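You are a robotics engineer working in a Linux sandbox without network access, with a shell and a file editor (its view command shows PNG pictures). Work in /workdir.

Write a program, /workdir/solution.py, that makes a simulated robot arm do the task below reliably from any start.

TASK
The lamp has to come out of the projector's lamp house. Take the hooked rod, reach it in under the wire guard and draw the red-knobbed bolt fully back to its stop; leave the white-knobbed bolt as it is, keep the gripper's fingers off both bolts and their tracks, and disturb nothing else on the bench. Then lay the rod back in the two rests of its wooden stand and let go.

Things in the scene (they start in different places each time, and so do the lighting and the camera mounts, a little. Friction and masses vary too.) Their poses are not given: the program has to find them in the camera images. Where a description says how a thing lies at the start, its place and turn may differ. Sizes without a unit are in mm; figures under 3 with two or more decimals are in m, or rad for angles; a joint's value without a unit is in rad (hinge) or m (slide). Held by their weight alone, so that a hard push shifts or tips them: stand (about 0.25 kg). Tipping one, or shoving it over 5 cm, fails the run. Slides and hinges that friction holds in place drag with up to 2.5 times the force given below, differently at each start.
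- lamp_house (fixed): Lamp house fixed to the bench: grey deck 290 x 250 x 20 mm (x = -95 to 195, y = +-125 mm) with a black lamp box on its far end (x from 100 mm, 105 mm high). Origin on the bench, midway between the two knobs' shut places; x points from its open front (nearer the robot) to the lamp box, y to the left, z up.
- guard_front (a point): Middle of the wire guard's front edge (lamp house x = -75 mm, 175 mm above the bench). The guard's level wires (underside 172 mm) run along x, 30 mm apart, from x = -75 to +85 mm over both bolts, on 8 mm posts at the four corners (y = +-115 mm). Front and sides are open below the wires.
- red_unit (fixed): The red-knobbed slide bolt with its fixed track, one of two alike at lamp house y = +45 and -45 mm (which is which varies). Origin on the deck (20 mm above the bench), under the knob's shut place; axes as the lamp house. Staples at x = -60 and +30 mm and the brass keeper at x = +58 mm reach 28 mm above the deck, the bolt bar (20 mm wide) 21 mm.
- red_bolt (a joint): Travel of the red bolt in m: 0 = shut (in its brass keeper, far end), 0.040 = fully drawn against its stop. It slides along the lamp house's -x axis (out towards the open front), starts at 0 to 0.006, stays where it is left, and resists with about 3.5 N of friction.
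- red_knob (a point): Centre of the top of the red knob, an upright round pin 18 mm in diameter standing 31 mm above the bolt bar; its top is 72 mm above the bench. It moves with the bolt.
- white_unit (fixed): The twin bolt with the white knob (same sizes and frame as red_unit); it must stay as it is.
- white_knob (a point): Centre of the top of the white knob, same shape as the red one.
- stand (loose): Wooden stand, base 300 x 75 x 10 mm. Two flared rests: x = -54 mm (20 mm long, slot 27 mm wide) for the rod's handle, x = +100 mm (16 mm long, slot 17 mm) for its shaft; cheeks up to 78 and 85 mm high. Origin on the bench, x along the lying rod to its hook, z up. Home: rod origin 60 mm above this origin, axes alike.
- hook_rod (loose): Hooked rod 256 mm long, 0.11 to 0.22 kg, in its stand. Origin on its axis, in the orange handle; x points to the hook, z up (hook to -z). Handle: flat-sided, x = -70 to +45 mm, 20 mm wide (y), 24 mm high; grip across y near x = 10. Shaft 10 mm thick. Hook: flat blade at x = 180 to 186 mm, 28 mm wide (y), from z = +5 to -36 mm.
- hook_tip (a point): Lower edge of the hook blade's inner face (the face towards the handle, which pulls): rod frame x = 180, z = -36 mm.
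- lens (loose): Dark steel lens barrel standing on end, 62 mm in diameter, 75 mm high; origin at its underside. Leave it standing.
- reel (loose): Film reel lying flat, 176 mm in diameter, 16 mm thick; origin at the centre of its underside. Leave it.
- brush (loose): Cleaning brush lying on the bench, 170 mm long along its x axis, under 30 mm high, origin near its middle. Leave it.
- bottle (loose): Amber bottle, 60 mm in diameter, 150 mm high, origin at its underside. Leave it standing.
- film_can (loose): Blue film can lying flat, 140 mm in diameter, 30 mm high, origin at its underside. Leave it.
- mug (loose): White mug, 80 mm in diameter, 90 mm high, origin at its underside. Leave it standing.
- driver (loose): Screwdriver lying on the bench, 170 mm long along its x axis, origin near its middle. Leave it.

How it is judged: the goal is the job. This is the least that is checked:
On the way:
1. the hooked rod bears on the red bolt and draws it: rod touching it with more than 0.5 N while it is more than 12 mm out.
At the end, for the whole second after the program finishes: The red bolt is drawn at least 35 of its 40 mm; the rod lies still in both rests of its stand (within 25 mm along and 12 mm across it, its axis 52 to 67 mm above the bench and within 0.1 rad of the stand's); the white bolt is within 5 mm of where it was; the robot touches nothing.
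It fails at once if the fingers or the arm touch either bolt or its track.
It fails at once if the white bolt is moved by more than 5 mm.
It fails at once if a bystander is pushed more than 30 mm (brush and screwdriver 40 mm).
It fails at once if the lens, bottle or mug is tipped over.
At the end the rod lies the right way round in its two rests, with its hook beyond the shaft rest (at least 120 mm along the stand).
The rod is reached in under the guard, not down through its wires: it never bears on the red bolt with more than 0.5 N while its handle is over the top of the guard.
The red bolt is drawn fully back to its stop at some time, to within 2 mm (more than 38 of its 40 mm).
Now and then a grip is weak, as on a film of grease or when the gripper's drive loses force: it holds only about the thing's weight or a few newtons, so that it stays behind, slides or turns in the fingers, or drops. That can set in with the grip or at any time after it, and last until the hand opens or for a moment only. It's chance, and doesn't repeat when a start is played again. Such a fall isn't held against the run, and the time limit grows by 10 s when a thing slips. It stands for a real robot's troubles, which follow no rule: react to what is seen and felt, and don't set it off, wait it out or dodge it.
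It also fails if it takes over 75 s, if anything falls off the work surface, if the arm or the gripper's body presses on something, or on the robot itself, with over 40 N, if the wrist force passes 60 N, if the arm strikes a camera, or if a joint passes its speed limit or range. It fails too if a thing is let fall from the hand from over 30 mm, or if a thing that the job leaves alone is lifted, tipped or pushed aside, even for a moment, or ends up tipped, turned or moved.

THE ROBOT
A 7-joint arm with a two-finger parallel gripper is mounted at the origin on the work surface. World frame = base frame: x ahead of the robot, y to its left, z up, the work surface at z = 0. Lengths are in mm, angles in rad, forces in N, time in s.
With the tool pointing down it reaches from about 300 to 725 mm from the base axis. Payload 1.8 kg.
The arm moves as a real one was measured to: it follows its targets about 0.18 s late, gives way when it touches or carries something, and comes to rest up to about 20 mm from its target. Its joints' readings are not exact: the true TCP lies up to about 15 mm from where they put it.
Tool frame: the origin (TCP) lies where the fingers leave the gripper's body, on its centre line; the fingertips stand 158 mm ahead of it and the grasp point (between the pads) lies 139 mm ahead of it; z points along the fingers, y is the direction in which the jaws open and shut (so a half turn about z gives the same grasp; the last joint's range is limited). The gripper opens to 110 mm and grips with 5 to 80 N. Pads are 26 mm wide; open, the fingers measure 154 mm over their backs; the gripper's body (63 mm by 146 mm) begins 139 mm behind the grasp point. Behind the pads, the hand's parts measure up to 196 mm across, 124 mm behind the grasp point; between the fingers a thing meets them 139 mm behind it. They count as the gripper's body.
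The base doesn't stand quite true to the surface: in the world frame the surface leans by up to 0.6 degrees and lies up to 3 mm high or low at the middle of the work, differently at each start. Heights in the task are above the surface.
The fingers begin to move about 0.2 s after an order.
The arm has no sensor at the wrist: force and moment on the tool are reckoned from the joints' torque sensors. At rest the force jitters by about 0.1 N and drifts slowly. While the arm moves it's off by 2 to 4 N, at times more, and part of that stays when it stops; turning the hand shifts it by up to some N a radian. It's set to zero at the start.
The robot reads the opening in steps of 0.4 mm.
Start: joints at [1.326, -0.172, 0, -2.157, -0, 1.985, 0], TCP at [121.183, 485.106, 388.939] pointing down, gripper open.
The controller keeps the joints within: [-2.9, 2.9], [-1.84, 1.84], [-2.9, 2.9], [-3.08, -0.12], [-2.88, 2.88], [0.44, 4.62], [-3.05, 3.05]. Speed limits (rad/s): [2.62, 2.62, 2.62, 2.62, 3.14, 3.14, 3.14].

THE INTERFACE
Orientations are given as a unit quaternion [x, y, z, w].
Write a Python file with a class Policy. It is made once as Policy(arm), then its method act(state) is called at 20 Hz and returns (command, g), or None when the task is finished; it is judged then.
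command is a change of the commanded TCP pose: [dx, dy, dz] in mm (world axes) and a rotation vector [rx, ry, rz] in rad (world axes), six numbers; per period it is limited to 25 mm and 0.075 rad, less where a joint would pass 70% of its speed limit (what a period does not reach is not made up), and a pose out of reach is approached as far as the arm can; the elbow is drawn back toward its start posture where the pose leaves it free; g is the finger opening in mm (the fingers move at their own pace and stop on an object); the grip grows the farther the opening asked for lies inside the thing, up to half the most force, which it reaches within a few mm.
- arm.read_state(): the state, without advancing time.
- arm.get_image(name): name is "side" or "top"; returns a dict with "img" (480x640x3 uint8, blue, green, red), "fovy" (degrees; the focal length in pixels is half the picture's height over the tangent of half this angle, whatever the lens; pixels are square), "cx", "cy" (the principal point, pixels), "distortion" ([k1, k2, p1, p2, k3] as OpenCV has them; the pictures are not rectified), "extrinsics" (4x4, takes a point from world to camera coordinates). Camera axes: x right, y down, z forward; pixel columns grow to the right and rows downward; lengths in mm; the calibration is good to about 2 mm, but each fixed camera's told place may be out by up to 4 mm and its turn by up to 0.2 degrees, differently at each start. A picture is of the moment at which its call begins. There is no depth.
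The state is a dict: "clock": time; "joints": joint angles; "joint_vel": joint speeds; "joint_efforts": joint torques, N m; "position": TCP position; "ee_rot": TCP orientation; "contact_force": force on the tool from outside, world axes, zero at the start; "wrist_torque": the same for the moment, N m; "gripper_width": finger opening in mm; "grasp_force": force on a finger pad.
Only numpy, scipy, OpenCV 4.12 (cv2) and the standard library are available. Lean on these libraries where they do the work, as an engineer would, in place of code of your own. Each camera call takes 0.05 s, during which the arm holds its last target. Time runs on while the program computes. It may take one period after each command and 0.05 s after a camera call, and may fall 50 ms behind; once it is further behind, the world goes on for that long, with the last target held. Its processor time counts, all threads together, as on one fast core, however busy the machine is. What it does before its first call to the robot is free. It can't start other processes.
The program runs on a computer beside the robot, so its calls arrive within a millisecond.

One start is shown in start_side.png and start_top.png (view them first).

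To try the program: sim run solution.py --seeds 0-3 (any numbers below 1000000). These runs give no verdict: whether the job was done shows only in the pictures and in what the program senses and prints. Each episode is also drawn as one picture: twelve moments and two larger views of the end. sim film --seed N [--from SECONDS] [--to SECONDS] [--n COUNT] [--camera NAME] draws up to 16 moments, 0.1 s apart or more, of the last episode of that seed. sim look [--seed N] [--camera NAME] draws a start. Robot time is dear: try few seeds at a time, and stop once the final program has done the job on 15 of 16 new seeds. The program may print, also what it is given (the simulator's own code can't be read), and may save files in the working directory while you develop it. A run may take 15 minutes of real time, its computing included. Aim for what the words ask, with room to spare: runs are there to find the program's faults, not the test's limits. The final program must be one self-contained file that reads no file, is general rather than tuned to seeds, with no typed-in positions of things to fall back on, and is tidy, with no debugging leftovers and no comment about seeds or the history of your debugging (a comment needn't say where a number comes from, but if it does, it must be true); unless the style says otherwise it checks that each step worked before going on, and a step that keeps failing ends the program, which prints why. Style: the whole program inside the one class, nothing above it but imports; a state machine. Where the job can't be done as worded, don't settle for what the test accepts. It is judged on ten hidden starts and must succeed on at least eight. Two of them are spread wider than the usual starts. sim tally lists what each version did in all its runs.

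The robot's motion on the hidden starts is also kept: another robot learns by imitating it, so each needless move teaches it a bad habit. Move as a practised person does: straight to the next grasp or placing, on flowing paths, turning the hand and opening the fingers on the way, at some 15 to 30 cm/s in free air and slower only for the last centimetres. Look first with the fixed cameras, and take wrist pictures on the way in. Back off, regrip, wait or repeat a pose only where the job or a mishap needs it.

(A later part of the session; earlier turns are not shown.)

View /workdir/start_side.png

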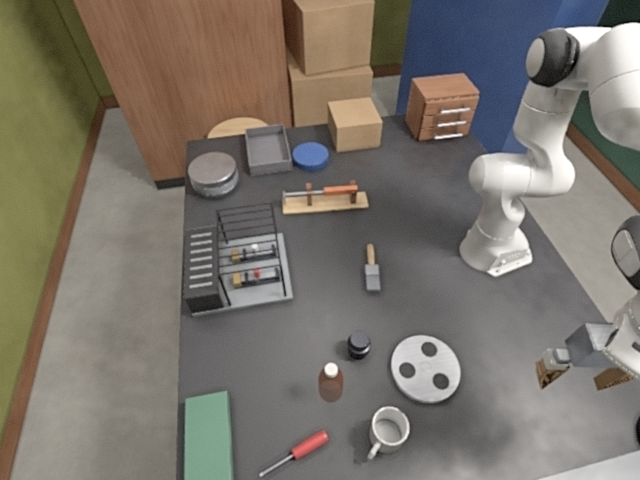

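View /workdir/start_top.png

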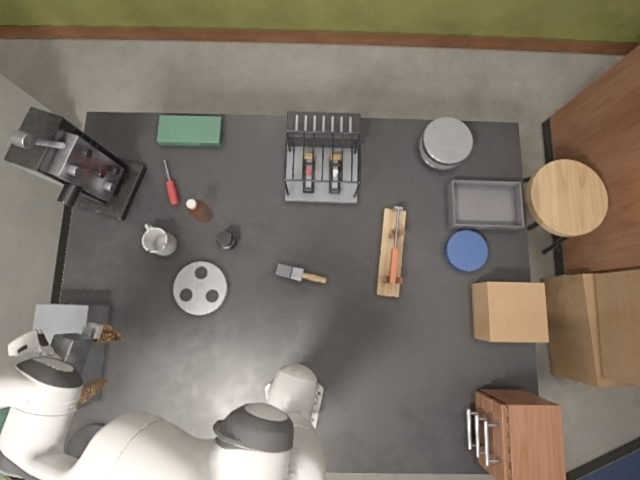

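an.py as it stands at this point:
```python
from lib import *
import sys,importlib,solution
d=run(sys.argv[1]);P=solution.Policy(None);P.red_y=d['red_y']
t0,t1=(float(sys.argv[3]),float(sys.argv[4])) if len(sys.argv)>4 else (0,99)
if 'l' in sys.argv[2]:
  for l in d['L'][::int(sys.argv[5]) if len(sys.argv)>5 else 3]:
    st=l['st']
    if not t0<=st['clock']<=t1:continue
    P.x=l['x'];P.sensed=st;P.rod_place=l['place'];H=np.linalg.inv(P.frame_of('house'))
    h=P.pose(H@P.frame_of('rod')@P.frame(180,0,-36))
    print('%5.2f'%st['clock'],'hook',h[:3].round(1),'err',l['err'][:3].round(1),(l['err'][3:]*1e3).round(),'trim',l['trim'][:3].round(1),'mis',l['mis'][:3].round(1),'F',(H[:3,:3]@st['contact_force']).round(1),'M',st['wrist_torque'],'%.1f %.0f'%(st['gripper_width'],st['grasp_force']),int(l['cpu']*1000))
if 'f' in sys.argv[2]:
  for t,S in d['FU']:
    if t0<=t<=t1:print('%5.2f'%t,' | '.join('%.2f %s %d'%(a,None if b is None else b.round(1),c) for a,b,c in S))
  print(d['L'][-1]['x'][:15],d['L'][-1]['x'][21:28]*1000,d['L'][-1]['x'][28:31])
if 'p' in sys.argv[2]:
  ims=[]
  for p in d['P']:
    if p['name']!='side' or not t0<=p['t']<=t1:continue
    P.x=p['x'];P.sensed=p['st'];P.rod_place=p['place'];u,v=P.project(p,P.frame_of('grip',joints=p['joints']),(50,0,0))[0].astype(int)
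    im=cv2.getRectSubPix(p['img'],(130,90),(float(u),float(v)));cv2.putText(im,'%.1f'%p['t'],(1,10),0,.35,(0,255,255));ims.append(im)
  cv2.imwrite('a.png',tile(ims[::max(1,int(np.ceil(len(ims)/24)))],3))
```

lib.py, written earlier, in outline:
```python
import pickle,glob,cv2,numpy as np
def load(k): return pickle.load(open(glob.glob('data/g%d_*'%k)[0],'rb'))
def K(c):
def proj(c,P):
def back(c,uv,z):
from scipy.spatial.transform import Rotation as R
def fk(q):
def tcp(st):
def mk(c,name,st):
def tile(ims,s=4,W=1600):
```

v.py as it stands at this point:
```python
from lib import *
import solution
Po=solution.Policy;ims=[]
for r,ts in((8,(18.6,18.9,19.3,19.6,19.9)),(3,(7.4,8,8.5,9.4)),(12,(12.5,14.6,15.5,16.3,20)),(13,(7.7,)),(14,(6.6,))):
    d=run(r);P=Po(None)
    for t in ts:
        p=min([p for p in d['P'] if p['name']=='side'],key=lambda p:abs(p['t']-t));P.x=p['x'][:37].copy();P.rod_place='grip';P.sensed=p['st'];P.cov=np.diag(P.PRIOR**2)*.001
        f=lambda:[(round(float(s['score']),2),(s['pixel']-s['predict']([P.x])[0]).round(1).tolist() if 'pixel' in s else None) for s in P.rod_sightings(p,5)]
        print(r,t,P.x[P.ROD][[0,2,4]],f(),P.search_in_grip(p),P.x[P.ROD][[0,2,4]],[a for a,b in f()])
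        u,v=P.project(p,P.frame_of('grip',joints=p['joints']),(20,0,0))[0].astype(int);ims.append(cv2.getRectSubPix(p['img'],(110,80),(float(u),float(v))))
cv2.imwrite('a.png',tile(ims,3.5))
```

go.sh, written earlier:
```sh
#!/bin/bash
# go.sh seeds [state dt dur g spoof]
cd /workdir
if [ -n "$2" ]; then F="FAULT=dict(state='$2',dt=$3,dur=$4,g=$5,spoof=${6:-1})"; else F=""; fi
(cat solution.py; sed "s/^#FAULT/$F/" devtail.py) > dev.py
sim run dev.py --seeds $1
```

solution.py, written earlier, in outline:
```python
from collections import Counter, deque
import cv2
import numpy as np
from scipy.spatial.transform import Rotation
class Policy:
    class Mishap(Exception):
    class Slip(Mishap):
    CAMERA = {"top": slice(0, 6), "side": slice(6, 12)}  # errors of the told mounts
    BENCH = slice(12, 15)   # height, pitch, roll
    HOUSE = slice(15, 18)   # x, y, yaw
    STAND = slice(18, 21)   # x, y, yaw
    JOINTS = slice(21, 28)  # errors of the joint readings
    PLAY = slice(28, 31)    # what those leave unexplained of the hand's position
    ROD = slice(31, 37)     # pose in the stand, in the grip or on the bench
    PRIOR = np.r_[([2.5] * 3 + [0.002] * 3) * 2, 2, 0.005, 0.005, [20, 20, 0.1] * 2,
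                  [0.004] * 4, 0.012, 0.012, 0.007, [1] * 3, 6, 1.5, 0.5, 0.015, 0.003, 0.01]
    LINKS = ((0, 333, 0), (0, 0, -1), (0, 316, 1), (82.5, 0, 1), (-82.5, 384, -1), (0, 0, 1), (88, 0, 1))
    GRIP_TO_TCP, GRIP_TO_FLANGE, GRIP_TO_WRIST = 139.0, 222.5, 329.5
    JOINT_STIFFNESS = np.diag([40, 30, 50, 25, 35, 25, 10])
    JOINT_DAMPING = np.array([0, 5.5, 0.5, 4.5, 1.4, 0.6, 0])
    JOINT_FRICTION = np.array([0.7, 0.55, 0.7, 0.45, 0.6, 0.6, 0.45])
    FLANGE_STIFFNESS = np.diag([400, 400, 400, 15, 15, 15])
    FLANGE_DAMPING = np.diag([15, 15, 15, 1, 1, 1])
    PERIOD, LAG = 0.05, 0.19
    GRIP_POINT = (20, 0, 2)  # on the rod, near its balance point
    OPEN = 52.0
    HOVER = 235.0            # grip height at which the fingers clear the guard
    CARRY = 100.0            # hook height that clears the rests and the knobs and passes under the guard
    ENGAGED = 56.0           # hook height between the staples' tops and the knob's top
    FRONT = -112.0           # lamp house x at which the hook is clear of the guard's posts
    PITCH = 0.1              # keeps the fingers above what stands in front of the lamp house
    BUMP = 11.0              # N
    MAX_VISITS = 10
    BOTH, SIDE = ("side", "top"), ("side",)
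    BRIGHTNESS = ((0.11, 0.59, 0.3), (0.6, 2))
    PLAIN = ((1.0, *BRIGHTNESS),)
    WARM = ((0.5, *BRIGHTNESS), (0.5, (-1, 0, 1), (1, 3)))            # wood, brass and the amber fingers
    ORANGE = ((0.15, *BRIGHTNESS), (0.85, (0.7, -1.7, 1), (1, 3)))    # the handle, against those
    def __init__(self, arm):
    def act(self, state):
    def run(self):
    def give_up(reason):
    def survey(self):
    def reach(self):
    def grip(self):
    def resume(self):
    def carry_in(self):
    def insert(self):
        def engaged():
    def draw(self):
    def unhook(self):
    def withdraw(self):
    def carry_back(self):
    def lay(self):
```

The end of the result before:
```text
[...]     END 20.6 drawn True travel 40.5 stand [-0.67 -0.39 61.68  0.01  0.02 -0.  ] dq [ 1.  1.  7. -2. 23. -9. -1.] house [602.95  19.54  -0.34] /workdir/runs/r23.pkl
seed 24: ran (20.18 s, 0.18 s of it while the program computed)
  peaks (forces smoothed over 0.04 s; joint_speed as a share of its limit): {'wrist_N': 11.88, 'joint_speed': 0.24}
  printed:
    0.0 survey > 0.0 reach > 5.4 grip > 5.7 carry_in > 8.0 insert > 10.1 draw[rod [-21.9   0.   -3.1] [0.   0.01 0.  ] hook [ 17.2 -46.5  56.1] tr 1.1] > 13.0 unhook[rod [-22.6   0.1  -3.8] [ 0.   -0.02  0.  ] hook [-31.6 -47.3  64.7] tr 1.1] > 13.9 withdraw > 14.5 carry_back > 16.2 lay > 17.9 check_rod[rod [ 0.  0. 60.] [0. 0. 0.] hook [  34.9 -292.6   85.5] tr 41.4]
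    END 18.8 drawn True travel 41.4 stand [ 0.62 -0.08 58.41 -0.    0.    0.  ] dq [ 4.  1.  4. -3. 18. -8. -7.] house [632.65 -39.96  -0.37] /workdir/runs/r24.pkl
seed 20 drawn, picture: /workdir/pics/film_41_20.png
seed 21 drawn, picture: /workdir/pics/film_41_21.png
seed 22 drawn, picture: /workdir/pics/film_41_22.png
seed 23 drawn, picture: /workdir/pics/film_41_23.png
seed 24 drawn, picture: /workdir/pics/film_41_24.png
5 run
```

```bash
cd /workdir; python3 an.py 23 lp 10.3 15 2 | cut -c1-175;  python3 an.py 23 l 18 20 3 | cut -c1-175; cat > v.py <<'E'
from lib import *
import solution
P=solution.Policy(None)
for r in range(19,25):
    d=run(r);P.red_y=d['red_y'];t0=[t for t,n in d['M'] if n=='unhook'][0];o=[]
    for p in d['P']:
        if p['name']=='side' and p['t']>t0-.4:P.x=p['x'];P.sensed=p['st'];P.measure_bolt(p);o.append(P.travel)
    print(r,np.round(o,1))
E
python3 v.py
```

View /workdir/a.png

```text
10.38 hook [ 17.  -47.3  80.6] err [-1.5  2.8 -2.7] [1. 3. 0.] trim [0.3 1.4 6.1] mis [ 4.9 -7.8  2.4] F [-2.3 -6.7 -1. ] M [ 0.15 -0.42  0.3 ] 17.4 40 1
10.47 hook [ 16.8 -47.6  75.1] err [-1.4  3.  -4.1] [1. 3. 0.] trim [-0.1  2.2  5.1] mis [ 4.8 -7.8  2.4] F [-1.9 -6.  -0.9] M [ 0.08 -0.36  0.27] 17.4 40 3
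10.57 hook [ 16.5 -47.3  67.6] err [-1.1  2.7 -3.3] [0. 3. 0.] trim [-0.4  2.9  4.2] mis [ 4.7 -7.7  2.4] F [-3.2 -8.8 -1.5] M [ 0.11 -0.41  0.42] 17.4 40 122
10.72 hook [ 14.2 -46.1  56.9] err [1.  1.  0.4] [-3. -1.  1.] trim [-0.3  3.3  4.1] mis [ 4.6 -7.6  2.4] F [-4.2 -8.  -1.7] M [ 0.19 -0.42  0.58] 17.4 40 5
10.82 hook [ 13.1 -45.3  53.4] err [0.6 0.5 2.3] [-4. -4.  2.] trim [-0.1  3.4  4.6] mis [ 4.6 -7.5  2.4] F [-2.6 -8.4 -2.4] M [-0.01 -0.33  0.35] 17.4 40 2
10.97 hook [  8.4 -44.2  49.3] err [ 3.1 -0.9  5.2] [ -8. -11.   4.] trim [0.4 3.3 5.7] mis [ 4.6 -7.4  2.4] F [-1.2 -7.4 -3.1] M [-0.13 -0.25  0.11] 17.4 40 5
11.07 hook [  5.5 -43.6  47.1] err [ 1.1 -0.5  6.8] [-10. -15.   6.] trim [0.8 3.2 7.4] mis [ 4.6 -7.3  2.4] F [-0.9 -7.8 -2.3] M [-0.01 -0.62  0.14] 17.4 40 3
11.18 hook [  4.7 -43.4  46.7] err [-0.1 -0.4  7. ] [ -9. -15.   7.] trim [0.8 3.1 9.2] mis [ 4.6 -7.3  2.4] F [ 0.7 -8.  -2.2] M [-0.12 -1.18  0.18] 17.4 40 134
11.32 hook [  4.  -43.8  48.4] err [ 0.2 -0.5  5.7] [ -7. -13.   7.] trim [ 0.9  2.9 10.7] mis [ 4.5 -7.2  2.4] F [ 0.6 -8.6 -2.1] M [-0.18 -1.35  0.26] 17.4 40 4
11.43 hook [  3.2 -44.3  50.3] err [ 0.4 -0.3  4.2] [ -6. -10.   6.] trim [ 1.   2.9 11.9] mis [ 4.5 -7.2  2.4] F [ 0.1 -7.5 -1.8] M [-0.17 -1.44  0.41] 17.4 40 3
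11.57 hook [  2.1 -44.9  53.2] err [1.1 0.  2. ] [-4. -6.  6.] trim [ 1.2  2.8 12.6] mis [ 4.4 -7.2  2.4] F [ 1.3 -7.5 -1.4] M [-0.16 -1.56  0.26] 17.4 40 2
11.68 hook [  1.3 -45.4  54.5] err [0.7 0.6 1. ] [-3. -4.  6.] trim [ 1.3  3.  12.9] mis [ 4.3 -7.2  2.5] F [ 2.3 -7.4 -2. ] M [-0.26 -1.62  0.17] 17.4 40 3
11.78 hook [  1.  -45.6  55.3] err [0.8 0.9 0.5] [-2. -3.  6.] trim [ 1.5  3.2 13.1] mis [ 4.1 -7.2  2.6] F [ 2.4 -7.4 -2.1] M [-0.31 -1.68  0.22] 17.4 40 122
11.93 hook [  0.1 -46.   55.8] err [0.3 1.2 0.3] [-2. -2.  6.] trim [ 1.7  3.5 13.2] mis [ 3.9 -7.3  2.6] F [ 2.8 -7.1 -1.4] M [-0.27 -1.97  0.25] 17.4 40 5
12.03 hook [  0.  -46.1  56.2] err [0.4 1.2 0.1] [-1. -1.  5.] trim [ 1.9  3.8 13.2] mis [ 3.8 -7.3  2.7] F [ 5.  -7.1 -2.3] M [-0.42 -2.55  0.22] 17.4 40 4
12.18 hook [  0.3 -45.9  57. ] err [ 0.6  1.  -0. ] [-1. -0.  5.] trim [ 2.   4.  13.2] mis [ 3.6 -7.4  2.8] F [ 5.6 -6.7 -2.7] M [-0.58 -2.84  0.29] 17.4 40 5
12.28 hook [ -0.4 -45.9  56.9] err [0.7 1.  0.1] [-1. -0.  5.] trim [ 2.2  4.3 13.2] mis [ 3.5 -7.4  2.8] F [ 5.6 -7.  -2.8] M [-0.62 -2.84  0.29] 17.4 40 4
12.38 hook [ -1.  -45.8  56.5] err [0.9 0.9 0.6] [-2. -2.  5.] trim [ 2.4  4.5 13.3] mis [ 3.3 -7.4  2.9] F [ 5.2 -6.4 -2.8] M [-0.69 -2.88  0.38] 17.4 40 127
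12.53 hook [ -3.6 -45.8  55.3] err [1.1 0.8 1.5] [-2. -4.  6.] trim [ 2.8  4.7 13.7] mis [ 3.2 -7.5  2.9] F [ 6.1 -5.7 -2.7] M [-0.75 -2.88  0.24] 17.4 40 4
12.62 hook [ -5.  -45.8  55.1] err [1.  0.8 1.6] [-2. -5.  7.] trim [ 3.   4.9 14.1] mis [ 3.2 -7.5  2.9] F [ 7.2 -5.3 -3.2] M [-0.87 -2.85  0.05] 17.4 40 2
12.78 hook [ -7.8 -45.8  55.6] err [2.3 0.1 1.4] [-1. -6.  5.] trim [ 3.5  5.  14.5] mis [ 3.  -7.4  2.9] F [ 5.7 -5.7 -3.6] M [-0.9  -2.84  0.28] 17.4 40 1
12.88 hook [-10.  -45.8  55.8] err [1.3 0.5 1.2] [-1. -6.  5.] trim [ 3.8  5.1 14.8] mis [ 2.9 -7.4  2.9] F [ 5.5 -6.4 -3.6] M [-0.9  -2.86  0.31] 17.4 40 2
12.97 hook [-12.  -45.7  56.1] err [1.4 0.4 1.1] [-1. -7.  4.] trim [ 4.2  5.3 15.1] mis [ 2.9 -7.3  2.9] F [ 5.6 -6.5 -4.1] M [-1.   -2.87  0.34] 17.4 40 129
13.12 hook [-16.6 -45.7  55.7] err [1.6 0.2 1.2] [-0. -8.  4.] trim [ 4.8  5.2 15.4] mis [ 2.8 -7.2  2.9] F [ 4.1 -5.8 -3.1] M [-0.84 -2.94  0.56] 17.4 40 5
13.22 hook [-19.3 -45.7  55.7] err [1.4 0.2 1.1] [-0. -9.  4.] trim [ 5.1  5.3 15.7] mis [ 2.7 -7.2  2.8] F [ 5.6 -6.6 -1.9] M [-0.67 -3.04  0.34] 17.4 40 3
13.38 hook [-24.4 -45.8  56.1] err [ 3.8 -0.7  1.2] [  0. -11.   4.] trim [ 5.8  5.2 16. ] mis [ 2.7 -7.1  2.8] F [ 4.2 -8.5 -2.1] M [-0.7  -3.05  0.5 ] 17.4 40 1
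13.47 hook [-27.9 -45.8  56.2] err [1.8 0.1 1. ] [ -0. -11.   4.] trim [ 6.3  5.2 16.3] mis [ 2.6 -7.   2.8] F [ 4.9 -9.2 -3.3] M [-0.83 -2.95  0.38] 17.4 40 4
13.57 hook [-30.9 -45.8  57. ] err [2.  0.  0.9] [ -0. -12.   4.] trim [ 6.8  5.3 16.5] mis [ 2.6 -6.9  2.7] F [ 5.1 -7.6 -3.6] M [-0.94 -2.99  0.45] 17.4 40 116
13.72 hook [-35.6 -45.6  57.7] err [0.3 0.3 0.7] [ 1. -8.  3.] trim [ 7.4  5.2 16.7] mis [ 2.6 -6.8  2.7] F [ 8.9 -8.4 -5.6] M [-1.49 -3.93  0.31] 17.4 40 6
13.82 hook [-35.3 -45.8  59.7] err [ 0.3  0.5 -0.4] [ 2. -2.  1.] trim [ 7.5  5.3 16.7] mis [ 2.6 -6.7  2.7] F [ 9.6 -8.1 -4.9] M [-1.21 -3.97  0.25] 17.4 40 3
13.97 hook [-34.8 -46.1  62.2] err [ 0.3  0.5 -0.9] [ 3.  7. -2.] trim [ 7.6  5.4 16.5] mis [ 2.6 -6.5  2.7] F [12.4 -9.8 -6.4] M [-1.64 -4.83  0.16] 17.4 40 1
14.07 hook [-42.6 -46.5  59. ] err [ 7.2 -1.5  0.3] [ 4. -6. -1.] trim [ 8.6  5.3 16.4] mis [ 2.6 -6.5  2.7] F [-2.1 -7.2  0.8] M [-0.11 -0.74  0.42] 17.4 40 1
14.18 hook [-54.4 -45.7  53.9] err [17.4 -5.5  3.1] [  0. -21.   3.] trim [12.7  4.  17.1] mis [ 2.6 -6.4  2.6] F [-4.7 -6.4 -1.6] M [-0.24 -0.38  0.4 ] 17.4 40 3
14.28 hook [-52.1 -43.7  57.8] err [15.2 -6.6  0.8] [ -1. -10.  -0.] trim [17.   2.3 17.5] mis [ 2.6 -6.3  2.6] F [-5.  -7.2 -2.2] M [-0.14 -0.03  0.43] 17.4 40 5
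14.38 hook [-36.8 -41.3  67.7] err [ 1.4 -4.7 -3.7] [  5.  25. -15.] trim [18.4  1.  16.9] mis [ 2.6 -6.3  2.6] F [-4.  -7.1 -2. ] M [ 0.12 -0.51  0.65] 17.4 40 7
14.47 hook [-24.5 -42.   77.2] err [-9.3 -1.4 -9.3] [ 14.  44. -25.] trim [16.6  0.4 14.8] mis [ 2.6 -6.2  2.7] F [-2.9 -7.  -1.1] M [ 0.04 -0.21  0.37] 17.4 40 125
14.62 hook [-14.9 -42.6  81.3] err [-16.3   1.5 -12.7] [ 18.  48. -28.] trim [12.4  0.7 11.5] mis [ 2.6 -6.3  2.7] F [-3.3 -6.3 -1. ] M [ 0.06 -0.4   0.5 ] 17.4 40 4
14.72 hook [-14.3 -43.   78.4] err [-13.2   1.5 -10.6] [ 13.  42. -22.] trim [8.7 1.1 8.6] mis [ 2.6 -6.5  2.7] F [-3.  -7.2 -3.4] M [-0.27 -0.24  0.5 ] 17.4 40 5
14.88 hook [-17.6 -44.2  75.2] err [-7.7  1.2 -5.2] [ 10.  24. -14.] trim [6.3 1.5 6.7] mis [ 2.6 -6.7  2.6] F [-1.6 -7.4 -2.9] M [-0.08 -0.3   0.19] 17.4 40 2
14.97 hook [-20.4 -44.5  76.5] err [-5.6  0.7 -0.6] [  9.  12. -10.] trim [4.7 1.7 6.3] mis [ 2.5 -7.   2.5] F [-1.7 -8.1 -3.9] M [-0.16 -0.26  0.14] 17.4 40 5
18.18 hook [ 136.2 -269.6  100.3] err [0.1 1.7 0.6] [1. 7. 1.] trim [-2.6  1.7  4.8] mis [-0.8 -9.1  3. ] F [-1.6 -7.1 -2.4] M [-0.2  -0.42  0.55] 17.4 40 5
18.32 hook [ 148.9 -277.4   94.6] err [2.9 2.2 3. ] [-0.  3.  1.] trim [-1.9  2.6  5.7] mis [-1.2 -9.4  3.2] F [-1.5 -7.8 -2.2] M [-0.26 -0.42  0.56] 17.4 40 4
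18.52 hook [ 148.9 -277.1   77.9] err [ 4.1  0.5 -0.2] [-3. -6. -3.] trim [-0.2  3.1  6.4] mis [-1.2 -9.4  3.6] F [-3.6 -7.4 -1. ] M [ 0.14 -0.32  0.63] 17.4 40 6
18.68 hook [ 151.9 -273.5   64.4] err [ 0.2 -1.3 -3.4] [-7. -1. -3.] trim [0.4 2.8 5.2] mis [-1.1 -9.3  3.8] F [-1.  -7.8 -1.8] M [ 0.13 -0.35  0.22] 17.4 40 119
18.88 hook [ 152.2 -272.3   46.5] err [-0.6 -2.1  1.2] [-9. -3. -2.] trim [0.1 2.  5.3] mis [-1.  -9.2  3.9] F [-2.4 -6.7 -1.5] M [ 0.19 -0.38  0.48] 17.4 40 4
19.07 hook [ 152.2 -274.4   35.3] err [-0.1 -0.5  1.3] [-6. -2. -2.] trim [0.  1.5 5.9] mis [-0.9 -9.2  4.1] F [-2.1 -6.7 -1.5] M [ 0.15 -0.36  0.42] 17.4 40 3
19.23 hook [ 152.4 -275.5   29.9] err [ 0.   0.3 -1.1] [-4. -0. -2.] trim [0.  1.5 5.8] mis [-0.9 -9.2  4.1] F [-1.  -7.9 -1.1] M [ 0.19 -0.35  0.22] 17.4 40 4
19.43 hook [ 152.3 -274.9   25. ] err [-0.2 -0.1 -1.8] [-5.  1. -3.] trim [0.  1.5 5.2] mis [-0.8 -9.1  4.1] F [-2.4 -7.2  0.9] M [ 0.18 -0.19  0.41] 17.4 40 5
19.57 hook [ 152.4 -274.9   25.1] err [-0.3 -0.1 -1.8] [-4.  2. -4.] trim [0.  1.5 5.2] mis [-0.8 -9.1  4.1] F [-2.9 -7.8  4.1] M [0.16 0.16 0.41] 17.4 40 6
19.73 hook [ 152.7 -274.8   25.2] err [-0.5 -0.1 -1.7] [-4.  3. -6.] trim [0.  1.5 5.2] mis [-0.8 -9.1  4.1] F [-1.4 -7.7  0. ] M [ 0.13 -0.29  0.3 ] 26.8 0 2
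19.88 hook [ 152.6 -275.7   24. ] err [-1.5 -1.2 -1.6] [-5.  5. -8.] trim [-0.5  1.3  4.6] mis [-0.8 -9.1  4.1] F [-2.1 -7.4  0.1] M [ 0.15 -0.33  0.45] 50.7 0 4
19 [44.7 44.3 44.1 44.5 44.3 44.4 44.1 44.3 44.2 44.4 44.1 44.6 44.2 44.1 44.1 44.1 44.1]
20 [40.2 40.1 38.9 38.9 39.2 39.1 39.  38.6 38.8 40.4 40.1 39.8 39.6 40.2]
21 [45.8 43.4 44.4 41.5 39.7 40.4 41.1 41.6 41.4 41.5 41.6 41.5 41.6 41.1]
22 [40.1 39.7 39.5 38.9 38.6 40.2 39.3 39.2 39.1 39.4 39.2 39.5 39.3 39.5 39.5 39.2 39.2 39.4]
23 [40.7 40.5 40.6 40.3 40.5 40.8 40.9 41.  40.8 41.1 41.5 41.3 41.  41.  40.9 41.1 40.8 40.9]
24 [41.1 41.4 41.4 41.4 41.4 41.2 41.3 41.5 41.3 41.4 41.4 41.3 41.3 41.2 41.4 41.1]
```

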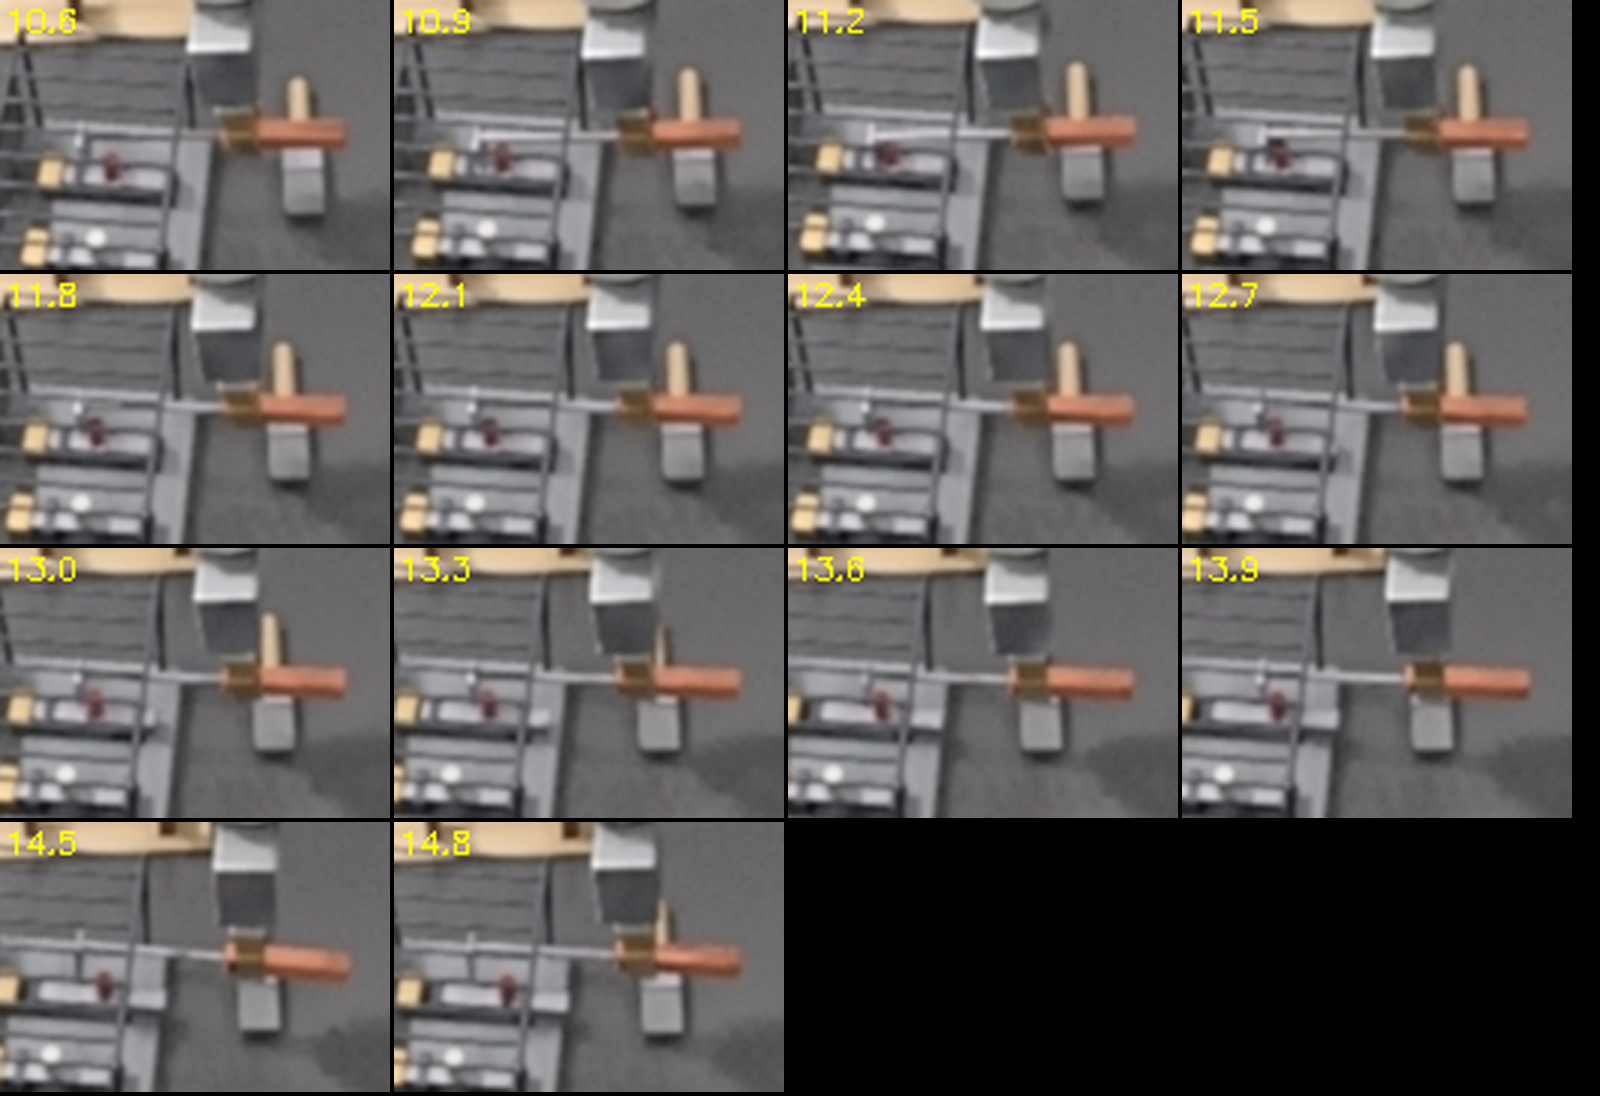

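```bash
cd /workdir && cat -n solution.py | sed -n 1,480p
```

```bash
cd /workdir && cat -n solution.py | sed -n 481,1000p
```

```bash
cd /workdir && cat go.sh devtail.py an.py lib.py; sim tally | tail -40
```

```text
     1	from collections import Counter, deque
     2	
     3	import cv2
     4	import numpy as np
     5	from scipy.spatial.transform import Rotation
     6	
     7	
     8	class Policy:
     9	    """Draws the lamp house's red bolt with the hooked rod and lays the rod back in its stand.
    10	
    11	    Simple models of the lamp house, stand, rod, hand and wrist are matched to the pictures. One Kalman
    12	    filter turns the matches into poses and corrects the cameras' mounts and the joints' readings with them.
    13	    Each state of the state machine is a generator that yields once a period and returns the next state.
    14	    Lengths are in mm. A pose is (x, y, z, yaw, pitch, roll); a positive pitch lowers the hook.
    15	    """
    16	
    17	    class Mishap(Exception):
    18	        """Breaks off the current state."""
    19	
    20	    class Slip(Mishap):
    21	        """The rod has moved in the fingers or left them."""
    22	
    23	    # Layout of the estimated state, and its spread before anything is seen.
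    24	    CAMERA = {"top": slice(0, 6), "side": slice(6, 12)}  # errors of the told mounts
    25	    BENCH = slice(12, 15)   # height, pitch, roll
    26	    HOUSE = slice(15, 18)   # x, y, yaw
    27	    STAND = slice(18, 21)   # x, y, yaw
    28	    JOINTS = slice(21, 28)  # errors of the joint readings
    29	    PLAY = slice(28, 31)    # what those leave unexplained of the hand's position
    30	    ROD = slice(31, 37)     # pose in the stand, in the grip or on the bench
    31	    PRIOR = np.r_[([2.5] * 3 + [0.002] * 3) * 2, 2, 0.005, 0.005, [20, 20, 0.1] * 2,
    32	                  [0.004] * 4, 0.012, 0.012, 0.007, [1] * 3, 6, 1.5, 0.5, 0.015, 0.003, 0.01]
    33	
    34	    # The arm: modified Denavit-Hartenberg rows (a, d, sine of alpha), and how it yields, in SI units.
    35	    LINKS = ((0, 333, 0), (0, 0, -1), (0, 316, 1), (82.5, 0, 1), (-82.5, 384, -1), (0, 0, 1), (88, 0, 1))
    36	    GRIP_TO_TCP, GRIP_TO_FLANGE, GRIP_TO_WRIST = 139.0, 222.5, 329.5
    37	    JOINT_STIFFNESS = np.diag([40, 30, 50, 25, 35, 25, 10])
    38	    JOINT_DAMPING = np.array([0, 5.5, 0.5, 4.5, 1.4, 0.6, 0])
    39	    JOINT_FRICTION = np.array([0.7, 0.55, 0.7, 0.45, 0.6, 0.6, 0.45])
    40	    FLANGE_STIFFNESS = np.diag([400, 400, 400, 15, 15, 15])
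    41	    FLANGE_DAMPING = np.diag([15, 15, 15, 1, 1, 1])
    42	    PERIOD, LAG = 0.05, 0.19
    43	
    44	    # The job.
    45	    GRIP_POINT = (20, 0, 2)  # on the rod, near its balance point
    46	    OPEN = 52.0
    47	    HOVER = 235.0            # grip height at which the fingers clear the guard
    48	    CARRY = 100.0            # hook height that clears the rests and the knobs and passes under the guard
    49	    ENGAGED = 56.0           # hook height between the staples' tops and the knob's top
    50	    FRONT = -112.0           # lamp house x at which the hook is clear of the guard's posts
    51	    PITCH = 0.1              # keeps the fingers above what stands in front of the lamp house
    52	    BUMP = 11.0              # N
    53	    MAX_VISITS = 10
    54	    BOTH, SIDE = ("side", "top"), ("side",)
    55	
    56	    # What a match goes by: (share, weights of blue, green and red, fine and coarse blur in pixels).
    57	    BRIGHTNESS = ((0.11, 0.59, 0.3), (0.6, 2))
    58	    PLAIN = ((1.0, *BRIGHTNESS),)
    59	    WARM = ((0.5, *BRIGHTNESS), (0.5, (-1, 0, 1), (1, 3)))            # wood, brass and the amber fingers
    60	    ORANGE = ((0.15, *BRIGHTNESS), (0.85, (0.7, -1.7, 1), (1, 3)))    # the handle, against those
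    61	
    62	    def __init__(self, arm):
    63	        cv2.setNumThreads(1)
    64	        self.arm = arm
    65	        self.sensed = None
    66	
    67	        self.x = np.zeros(len(self.PRIOR))
    68	        self.cov = np.diag(self.PRIOR ** 2)
    69	        self.rod_place = "stand"
    70	        self.red_y = 45.0
    71	        self.travel = 0.0
    72	        self.drawn = False
    73	        self.likely_roll = np.pi / 2  # of the rod, should it lie on its side
    74	        self.gripped = self.held = None  # its pose in the grip when the fingers closed, and after the last slip
    75	        self.slips, self.poor_grip, self.suspicious = 0, False, False
    76	
    77	        self.commanded = self.origin = self.goal = None
    78	        self.moves = []
    79	        self.opening = 110.0
    80	        self.pull = np.zeros(3)
    81	        self.error, self.trim, self.misreading = np.zeros((3, 6))
    82	        self.trimming = True
    83	        self.slack = np.zeros(7)
    84	        self.resting_force = np.zeros(3)
    85	        self.next_look, self.look_count = 0.0, 0
    86	        self.machine = self.run()
    87	
    88	    def act(self, state):
    89	        self.sensed = state
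    90	        if self.commanded is None:
    91	            self.commanded = state["position"].copy(), Rotation.from_quat(state["ee_rot"])
    92	            self.halt()
    93	        if next(self.machine, "finished") == "finished":
    94	            return None
    95	        return self.servo(), self.opening
    96	
    97	    # ------------------------------------------------------------------ state machine
    98	
    99	    def run(self):
   100	        state, visits, trouble = self.survey, Counter(), "no mishap"
   101	        while state is not None:
   102	            visits[state] += 1
   103	            if visits[state] > self.MAX_VISITS:
   104	                self.give_up(f"step '{state.__name__}' keeps being needed; last trouble: {trouble}")
   105	                return
   106	            try:
   107	                state = yield from state()
   108	            except self.Mishap as mishap:
   109	                trouble = f"{mishap} (step '{state.__name__}', {self.sensed['clock']:.1f} s)"
   110	                print(trouble)
   111	                slipped = isinstance(mishap, self.Slip)
   112	                self.halt(coast=slipped)
   113	                self.slips += slipped
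   114	                state = self.recover if self.rod_place == "grip" else self.find_rod
   115	
   116	    @staticmethod
   117	    def give_up(reason):
   118	        print("Giving up:", reason)
   119	
   120	    def survey(self):
   121	        for _ in range(3):
   122	            if self.fit_fixtures([self.take_picture("top"), self.take_picture("side")]):
   123	                return self.reach
   124	            yield
   125	        return self.give_up("the lamp house, the red knob, the stand and the rod were not all found")
   126	
   127	    def reach(self):
   128	        """Flies over the guard to the rod and straddles its handle."""
   129	        self.opening = self.OPEN
   130	        over = self.pose(self.grasp_frame())
   131	        over[2] = self.HOVER
   132	        if np.linalg.norm(over[:2] - self.goal[:2]) > 60:
   133	            if self.goal[2] < self.HOVER - 30:
   134	                yield from self.move(self.frame(*self.goal[:2], self.HOVER, self.goal[3]), 220, early=0.25)
   135	            via = (self.goal + over) / 2
   136	            if np.linalg.norm(via[:2]) < 380:
   137	                via[:2] *= 400 / np.linalg.norm(via[:2])
   138	                yield from self.move(self.frame(*via), 280, ramp=0.6, early=0.6)
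   139	            yield from self.move(self.frame(*over), 250, ramp=0.6, early=0.6, looks=self.BOTH)
   140	        if self.goal[2] > self.grasp_frame()[2, 3] + 60:
   141	            yield from self.move(self.frame(z=35) @ self.grasp_frame(), 180, ramp=0.6, early=0.5, looks=self.BOTH)
   142	        yield from self.move(self.grasp_frame(), 80)
   143	        yield from self.settle()
   144	        return self.grip
   145	
   146	    def grip(self):
   147	        self.trimming, self.opening = False, 0.0
   148	        yield from self.wait(1.0, lambda: self.sensed["grasp_force"] > 30)
   149	        self.trimming = True
   150	        width = self.sensed["gripper_width"]
   151	        if not 15 < width < 27:
   152	            raise self.Mishap(f"the fingers closed to {width:.0f} mm, not on the handle")
   153	        x, _, z, _, pitch, _ = self.pose(np.linalg.inv(self.frame_of("grip")) @ self.frame_of("rod"))
   154	        roll = self.likely_roll if width > 19.8 else 0  # the handle is thicker when the rod lies on its side
   155	        self.place_rod("grip", (x, 0, z, 0, pitch, roll), (2, 0.3, 2, 0.003, 0.012, 0.003))
   156	        self.gripped = self.held = self.x[self.ROD].copy()
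   157	        self.slips, self.poor_grip = 0, False
   158	        return self.resume()
   159	
   160	    def resume(self):
   161	        """The state that carries the job on from where the held rod is, or takes it home for a new grip."""
   162	        if self.drawn or self.poor_grip:
   163	            return self.withdraw if self.in_house() else self.carry_back
   164	        return self.insert if self.in_house() else self.carry_in
   165	
   166	    def carry_in(self):
   167	        yield from self.carry(self.frame_of("house") @ self.frame(self.FRONT, self.red_y, self.CARRY, 0, self.PITCH))
   168	        return self.insert
   169	
   170	    def insert(self):
   171	        """Passes the hook under the guard and over the red knob, and lowers it behind the knob."""
   172	        behind = 19 - self.travel
   173	        x, y, _ = self.planned_hook("house")
   174	        if x < behind - 12 or abs(y - self.red_y) > 6:
   175	            yield from self.lift_hook()
   176	            yield from self.move(self.hook_in_house(behind, self.CARRY - 8), 150, early=0.2, looks=self.BOTH)
   177	        yield from self.move(self.hook_in_house(behind, self.ENGAGED), 70, looks=self.SIDE)
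   178	
   179	        def engaged():
   180	            _, y, z = self.hook("house")
   181	            return abs(y - self.red_y) < 5 and abs(z - self.ENGAGED) < 6
   182	        yield from self.wait(1.5, engaged)
   183	        if not engaged():
   184	            raise self.Mishap("the hook did not come down behind the knob")
   185	        return self.draw
   186	
   187	    def draw(self):
   188	        """Pulls harder and harder, as long as the bolt is slow, until it stalls at its stop."""
   189	        outward = -self.frame_of("house")[:3, 0]
   190	        force, track = 3.0, deque(maxlen=6)
   191	        while force < 22:
   192	            follow = np.r_[-(self.error[:3] @ outward) * outward, 0, 0, 0]
   193	            self.origin, self.goal = self.origin + follow, self.goal + follow
   194	            x = self.hook("house")[0]
   195	            track.append(x)
   196	            speed = (track[0] - x) / (track.maxlen * self.PERIOD)
   197	            if x < -46 or (x < -24 and speed < 2.5 and len(track) == track.maxlen):
   198	                break
   199	            force += 0.45 if speed < 5 else 0.2 * (speed < 35)
   200	            self.pull = force * outward
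   201	            self.watch(self.SIDE)
   202	            yield
   203	        for easing in np.linspace(force, 0, 6):
   204	            self.pull = easing * outward
   205	            yield
   206	        self.resting_force = self.sensed["contact_force"].copy()
   207	        return self.unhook
   208	
   209	    def unhook(self):
   210	        """Lifts the hook off the knob and looks how far the bolt has come."""
   211	        yield from self.lift_hook()
   212	        before = self.travel
   213	        self.measure_bolt(self.take_picture("side"))
   214	        self.drawn = self.travel > 37.5
   215	        if not self.drawn:
   216	            print(f"The bolt is only {self.travel:.0f} mm out; hooking it again")
   217	            if self.travel < before + 3:  # a rod on its side may have its hook on the other side
   218	                self.likely_roll *= -1
   219	                self.x[self.ROD.stop - 1] *= -1
   220	        return self.resume()
   221	
   222	    def withdraw(self):
   223	        yield from self.lift_hook()
   224	        y = self.planned_hook("house")[1]
   225	        yield from self.move(self.hook_in_house(self.FRONT, self.CARRY, y), 180, early=0.35, looks=self.SIDE)
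   226	        return self.carry_back
   227	
   228	    def carry_back(self):
   229	        """Brings the rod over its rests, level unless it has turned too far in the fingers."""
   230	        x, y, _ = self.planned_hook("stand")
   231	        if abs(x - 170) > 40 or abs(y - self.tip()[1]) > 10:
   232	            yield from self.carry(self.frame_of("stand") @ self.frame(180, self.tip()[1], self.CARRY, 0, self.droop()))
   233	        return self.lay
   234	
   235	    def lay(self):
   236	        """Lowers the rod into its rests, a little forward if the fingers would meet the handle's rest."""
   237	        forward = np.clip(-26 - self.grip_on_rod()[0], 0, 18)
   238	        stand, (_, side, depth), droop = self.frame_of("stand") @ self.frame(forward), self.tip(), self.droop()
   239	
   240	        def resting(pitch, lift=0):
   241	            height = max(11, 59.5 + depth * np.cos(pitch) - 80 * np.tan(min(abs(pitch), 1)))
   242	            return stand @ self.frame(180 if pitch < 0.3 else 172, side, height + lift, 0, pitch)
   243	        if self.planned_hook("stand")[2] > 70:
   244	            yield from self.move(self.grip_for(resting(droop, 28)), 130, early=0.3, looks=self.BOTH)
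   245	        if droop:
   246	            yield from self.pivot_down(resting, droop, 0)
   247	        else:
   248	            yield from self.move(self.grip_for(resting(0)), 55, ramp=0.3, looks=self.SIDE)
   249	            yield from self.settle(2.5)
   250	        yield from self.let_go()
   251	        self.place_rod("stand", (forward, 0, 60, 0, 0, self.x[self.ROD][5]), (8, 2, 4, 0.015, 0.03, 0.003))
   252	        return self.check_rod
   253	
   254	    def check_rod(self):
   255	        """Leaves the rod if the job is done, and sees that it lies where it was put."""
   256	        finished = self.drawn and self.rod_place == "stand"
   257	        if finished:
   258	            yield from self.move(self.frame(z=80) @ self.frame(*self.goal), 180)
   259	        if not self.refine_rod([self.take_picture("side")]):
   260	            raise self.Mishap("the rod is not where it was put down")
   261	        if self.rod_place == "stand" and not self.rod_is_home():
   262	            raise self.Mishap("the rod does not lie in both rests")
   263	        return None if finished else self.reach
   264	
   265	    def recover(self):
   266	        """After a slip or a bump with the rod in hand: sees how it is held now."""
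   267	        yield from self.wait(0.3)
   268	        if self.sensed["gripper_width"] < 5:
   269	            return self.find_rod
   270	        picture = self.take_picture("side")
   271	        if not self.search_in_grip(picture) and self.sensed["gripper_width"] < 14:
   272	            return self.find_rod
   273	        self.held = self.x[self.ROD].copy()
   274	        self.poor_grip |= self.slips > 1 or self.slipped_by(self.gripped) > 12 or self.sensed["grasp_force"] < 20
   275	        self.poor_grip |= self.sensed["gripper_width"] < 14 or abs(self.hook("stand")[1]) < 30
   276	        x, _, z = self.hook("house")
   277	        cannot_lift = self.slips > 2 and self.in_house() and x > -75 and z < 80
   278	        return self.set_down if cannot_lift else self.resume()
   279	
   280	    def set_down(self):
   281	        """Rests the hook where it is in the lamp house and the handle on the bench, for a new grip."""
   282	        house, (x, y, z) = self.frame_of("house"), self.hook("house")
   283	        _, _, _, yaw, pitch, _ = self.pose(np.linalg.inv(house) @ self.frame_of("rod"))
   284	        on_bolt = x > -72 and abs(abs(y) - 45) < 30
   285	        height = min(z, 43 if on_bolt else 21)
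   286	        lying = -np.arcsin((height - self.tip()[2] - 14) / 250)
   287	        yield from self.pivot_down(lambda angle: house @ self.frame(x, y, height, yaw, angle), pitch, lying)
   288	        yield from self.let_go()
   289	        rod = self.frame(x, y, height, yaw, lying) @ self.frame(*-self.tip(), roll=self.x[self.ROD][5])
   290	        self.place_rod("bench", self.pose(np.linalg.inv(self.frame_of("bench")) @ house @ rod), (10, 2, 8, 0.02, 0.06, 0.003))
   291	        return self.check_rod
   292	
   293	    def find_rod(self):
   294	        """Looks for the rod with the hand open: in its stand first, then with the arm aside all over the bench."""
   295	        self.place_rod("stand", (0, 0, 60, 0, 0, self.x[self.ROD][5]), (8, 1.5, 1, 0.015, 0.01, 0.003))
   296	        yield from self.let_go()
   297	        if self.goal[2] < 110:
   298	            yield from self.move(self.frame(z=120 - self.goal[2]) @ self.frame(*self.goal), 180, bump=25)
   299	        if not (self.refine_rod([self.take_picture("side")]) and self.rod_is_home()):
   300	            yield from self.move(self.frame(*self.goal[:2], self.HOVER, self.goal[3]), 220, early=0.25, bump=25)
   301	            yield from self.move(self.frame(yaw=1.0) @ self.frame(430, 0, self.HOVER + 15, -0.6), 280, ramp=0.6, bump=25)
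   302	            pictures = [self.take_picture("top"), self.take_picture("side")]
   303	            if not self.search_on_bench(pictures):
   304	                raise self.Mishap("the rod is not to be seen on the bench")
   305	            if abs(self.x[self.ROD][3]) > 2.2:
   306	                return self.give_up("the rod lies turned about, farther than the wrist can follow")
   307	            x, y, _ = self.apply(np.linalg.inv(self.frame_of("house")) @ self.frame_of("rod"), self.GRIP_POINT)
   308	            if x > -112 and abs(y) < 180:
   309	                return self.give_up("the rod's handle lies too near the guard and the bolts to be gripped")
   310	            self.measure_bolt(pictures[1])
   311	        return None if self.drawn and self.rod_is_home() else self.reach
   312	
   313	    # ------------------------------------------------------------------ moves with the rod
   314	
   315	    def tip(self):
   316	        """The point of the hook that works on the knob, in the rod's frame with its roll taken out."""
   317	        side = np.round(np.sin(self.x[self.ROD][5]))
   318	        return np.array([180, 22 * side, -14 if side else -36])
   319	
   320	    def grip_on_rod(self):
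   321	        return np.linalg.inv(self.frame(*self.x[self.ROD][:5]))[:3, 3]
   322	
   323	    def hook(self, thing, grip=None):
   324	        """Where the hook's tip is in a thing's frame, for the present grip frame or a given one."""
   325	        grip = self.frame_of("grip") if grip is None else grip
   326	        return self.apply(np.linalg.inv(self.frame_of(thing)) @ grip @ self.frame(*self.x[self.ROD][:5]), self.tip())
   327	
   328	    def planned_hook(self, thing):
   329	        return self.hook(thing, self.frame(*self.goal))
   330	
   331	    def in_house(self):
   332	        x, y, _ = self.hook("house")
   333	        return x > -95 and abs(y) < 115
   334	
   335	    def droop(self):
   336	        """The rod's pitch in the grip if the hand is not to make up for it, or else zero."""
   337	        pitch = self.x[self.ROD][4]
   338	        return pitch if abs(pitch) > 0.3 or (self.slips > 1 and abs(pitch) > 0.05) else 0
   339	
   340	    def rod_is_home(self):
   341	        x, y, z, yaw, pitch, _ = self.pose(np.linalg.inv(self.frame_of("stand")) @ self.frame_of("rod"))
   342	        return abs(x) < 21 and abs(y) < 6 and abs(z - 59.5) < 4.5 and np.hypot(yaw, pitch) < 0.07
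   343	
   344	    def within_reach(self, pivot, offset):
   345	        """The grip frame pivot @ offset, pitched about the pivot if the elbow cannot fold that far."""
   346	        for extra in np.arange(0, 0.5, 0.03):
   347	            grip = pivot @ self.frame(pitch=extra) @ offset
   348	            x, y, z = self.apply(grip, (0, 0, self.GRIP_TO_WRIST))
   349	            if np.hypot(np.hypot(x, y) - 88, z - 333) > 225:
   350	                break
   351	        return grip
   352	
   353	    def grasp_frame(self):
   354	        rod = np.linalg.inv(self.frame_of("bench")) @ self.frame_of("rod")
   355	        _, _, _, yaw, pitch, _ = self.pose(rod)
   356	        x, y, z = self.apply(rod, self.GRIP_POINT)
   357	        pivot = self.frame_of("bench") @ self.frame(x, y, max(z, 25), yaw, np.clip(pitch, -0.15, 0.15))
   358	        return self.within_reach(pivot, np.eye(4))
   359	
   360	    def grip_for(self, tip_frame):
   361	        """The grip frame that puts the hook's tip at a frame's origin and the rod along its x axis."""
   362	        return self.within_reach(tip_frame, np.linalg.inv(self.frame(*self.x[self.ROD][:5]) @ self.frame(*self.tip())))
   363	
   364	    def hook_in_house(self, x, z, y=None):
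   365	        return self.grip_for(self.frame_of("house") @ self.frame(x, self.red_y if y is None else y, z, 0, self.PITCH))
   366	
   367	    def guard_clearance(self, start, end):
   368	        """The least distance, seen from above, from the rod to the guard's outline between two grip poses."""
   369	        to_house = np.linalg.inv(self.frame_of("house"))
   370	        rod = self.apply(self.frame(*self.x[self.ROD]), [(x, 0, -18 * (x > 180)) for x in np.linspace(-70, 186, 9)])
   371	        points = np.concatenate([self.apply(to_house @ self.frame(*pose), rod) for pose in np.linspace(start, end, 15)])
   372	        return np.hypot(np.maximum(-79 - points[:, 0], 0), np.maximum(abs(points[:, 1]) - 119, 0)).min()
   373	
   374	    def carry(self, tip_frame):
   375	        """Lifts the rod clear and carries it to a place, around the guard's corner if that is in the way."""
   376	        rise = self.CARRY - self.planned_hook("bench")[2]
   377	        if rise > 10:
   378	            yield from self.move(self.frame(z=rise + 5) @ self.frame(*self.goal), 160, early=0.25, looks=self.SIDE)
   379	        end = self.pose(self.grip_for(tip_frame))
   380	        needed = min(40, self.guard_clearance(self.goal, self.goal), self.guard_clearance(end, end)) - 3
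   381	        if self.guard_clearance(self.goal, end) < needed:
   382	            house = self.frame_of("house")
   383	            outer_y = max(self.planned_hook("house")[1], self.hook("house", self.frame(*end))[1], key=abs)
   384	            corner = self.apply(house, (self.FRONT - 15, np.copysign(165, outer_y), self.CARRY + 3))
   385	            via = self.frame(*corner, (self.goal[3] + end[3]) / 2, self.droop() or self.PITCH / 2)
   386	            yield from self.move(self.grip_for(via), 210, early=0.4, looks=self.SIDE)
   387	        yield from self.move(self.grip_for(tip_frame), 210, early=0.3, looks=self.SIDE)
   388	
   389	    def lift_hook(self):
   390	        """In the lamp house: eases the hook off the knob and raises it over the knob's top."""
   391	        x, y, z = self.planned_hook("house")
   392	        if z < self.CARRY - 12:
   393	            yield from self.move(self.hook_in_house(x + 8, z, y), 60, ramp=0.25, early=0.25, bump=20)
   394	            yield from self.move(self.hook_in_house(x + 8, self.CARRY - 3, y), 110, early=0.1, looks=self.SIDE, bump=20)
   395	            self.resting_force = self.sensed["contact_force"].copy()
   396	
   397	    def pivot_down(self, resting, first_pitch, last_pitch):
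   398	        """Rests the hook and lowers the handle about it, letting the rod turn between the pads."""
   399	        in_rod = self.grip_on_rod() - self.tip()
   400	        eased = self.sensed["gripper_width"] + 1.8
   401	        steps = 2 + int(abs(first_pitch - last_pitch) / 0.3)
   402	        for pitch in np.linspace(first_pitch, last_pitch, steps):
   403	            goal = self.frame(*self.apply(resting(pitch), in_rod), self.goal[3])
   404	            for _ in self.move(goal, 60, ramp=0.3, early=0.25 * (pitch != last_pitch), bump=np.inf):
   405	                push = self.sensed["contact_force"][2] - self.resting_force[2]
   406	                if push > 14:
   407	                    self.halt()
   408	                    return
   409	                if push > 5:
   410	                    self.opening = eased
   411	                yield
   412	        yield from self.settle(3)
   413	
   414	    def let_go(self):
   415	        self.trimming, self.opening = False, self.OPEN
   416	        yield from self.wait(0.8, lambda: self.sensed["gripper_width"] > self.OPEN - 15)
   417	        self.trimming = True
   418	        self.resting_force = self.sensed["contact_force"].copy()
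   419	
   420	    # ------------------------------------------------------------------ motion control
   421	
   422	    def move(self, frame, speed, ramp=0.4, early=0.0, looks=(), bump=BUMP):
   423	        """Starts a smooth move of the grip frame and returns `early` s before its end, for the next to blend in."""
   424	        goal = self.pose(frame)
   425	        change, self.goal = goal - self.goal, goal
   426	        cruise = max(np.linalg.norm(change[:3]) / speed, np.abs(change[3:]).max() / 0.9, 0.1)
   427	        start = self.arm.read_state()["clock"]
   428	        self.moves.append((start, cruise, ramp, change))
   429	        while self.sensed["clock"] < start + cruise + ramp - early:
   430	            push = self.sensed["contact_force"] - self.resting_force
   431	            self.resting_force = self.resting_force + 0.02 * push
   432	            if np.linalg.norm(push) > bump:
   433	                raise self.Mishap(f"bumped into something with {np.linalg.norm(push):.0f} N")
   434	            if looks:
   435	                self.watch(looks)
   436	            yield
   437	
   438	    def wait(self, seconds, until=lambda: False):
   439	        end = self.sensed["clock"] + seconds
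   440	        while self.sensed["clock"] < end and not until():
   441	            yield
   442	
   443	    def settle(self, tolerance=2.0):
   444	        yield from self.wait(self.LAG / 2)
   445	        yield from self.wait(0.6, lambda: np.linalg.norm(self.error[:3]) < tolerance)
   446	
   447	    def halt(self, coast=False):
   448	        """Drops the plan and holds the hand where it is, or where the commands already sent will bring it."""
   449	        now = self.sensed["clock"]
   450	        here = self.pose(self.frame_of("grip"))
   451	        self.origin, self.goal = (self.reference(now - self.LAG), self.reference(now)) if coast else (here, here)
   452	        self.moves = [(now - self.LAG - 0.05, self.LAG, 0.1, self.goal - self.origin)]
   453	        self.pull = np.zeros(3)
   454	        self.trim = np.clip(self.trim, -8, 8) * (1, 1, 1, 0.5, 0.5, 0.5)
   455	
   456	    def reference(self, time):
   457	        """The planned grip pose at a time: the sum of the overlapping moves."""
   458	        def area(elapsed, ramp):
   459	            part = min(max(elapsed / ramp, 0), 1)
   460	            return ramp * (part ** 3 - part ** 4 / 2) + max(elapsed - ramp, 0)
   461	        return self.origin + sum(change * (area(time - start, ramp) - area(time - start - cruise, ramp)) / cruise
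   462	                                 for start, cruise, ramp, change in self.moves)
   463	
   464	    def servo(self):
   465	        """One period's command: the plan, corrected for misread joints and for the error that remains."""
   466	        now = self.arm.read_state()["clock"]
   467	        links = self.link_frames(self.sensed["joints"])
   468	        read = links[6] @ self.frame(z=self.GRIP_TO_WRIST, roll=np.pi)
   469	        read_pose = self.pose(read)
   470	        self.misreading += 0.25 * (read_pose - self.pose(self.frame_of("grip")) - self.misreading)
   471	        self.error = self.reference(self.sensed["clock"] - self.LAG) + self.misreading - read_pose
   472	        if self.trimming:
   473	            limit = np.array([20, 20, 20, 0.06, 0.06, 0.06])
   474	            self.trim = np.clip(self.trim + 0.13 * self.error, -limit, limit)
   475	        target = self.frame(*(self.reference(now) + self.misreading + self.trim + 0.2 * self.error))
   476	        target = target @ self.frame(z=self.GRIP_TO_TCP, roll=np.pi)
   477	        lead = self.lead(links, read, now)
   478	
   479	        position, rotation = self.commanded
   480	        shift = target[:3, 3] + 1000 * lead[:3] - position
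```

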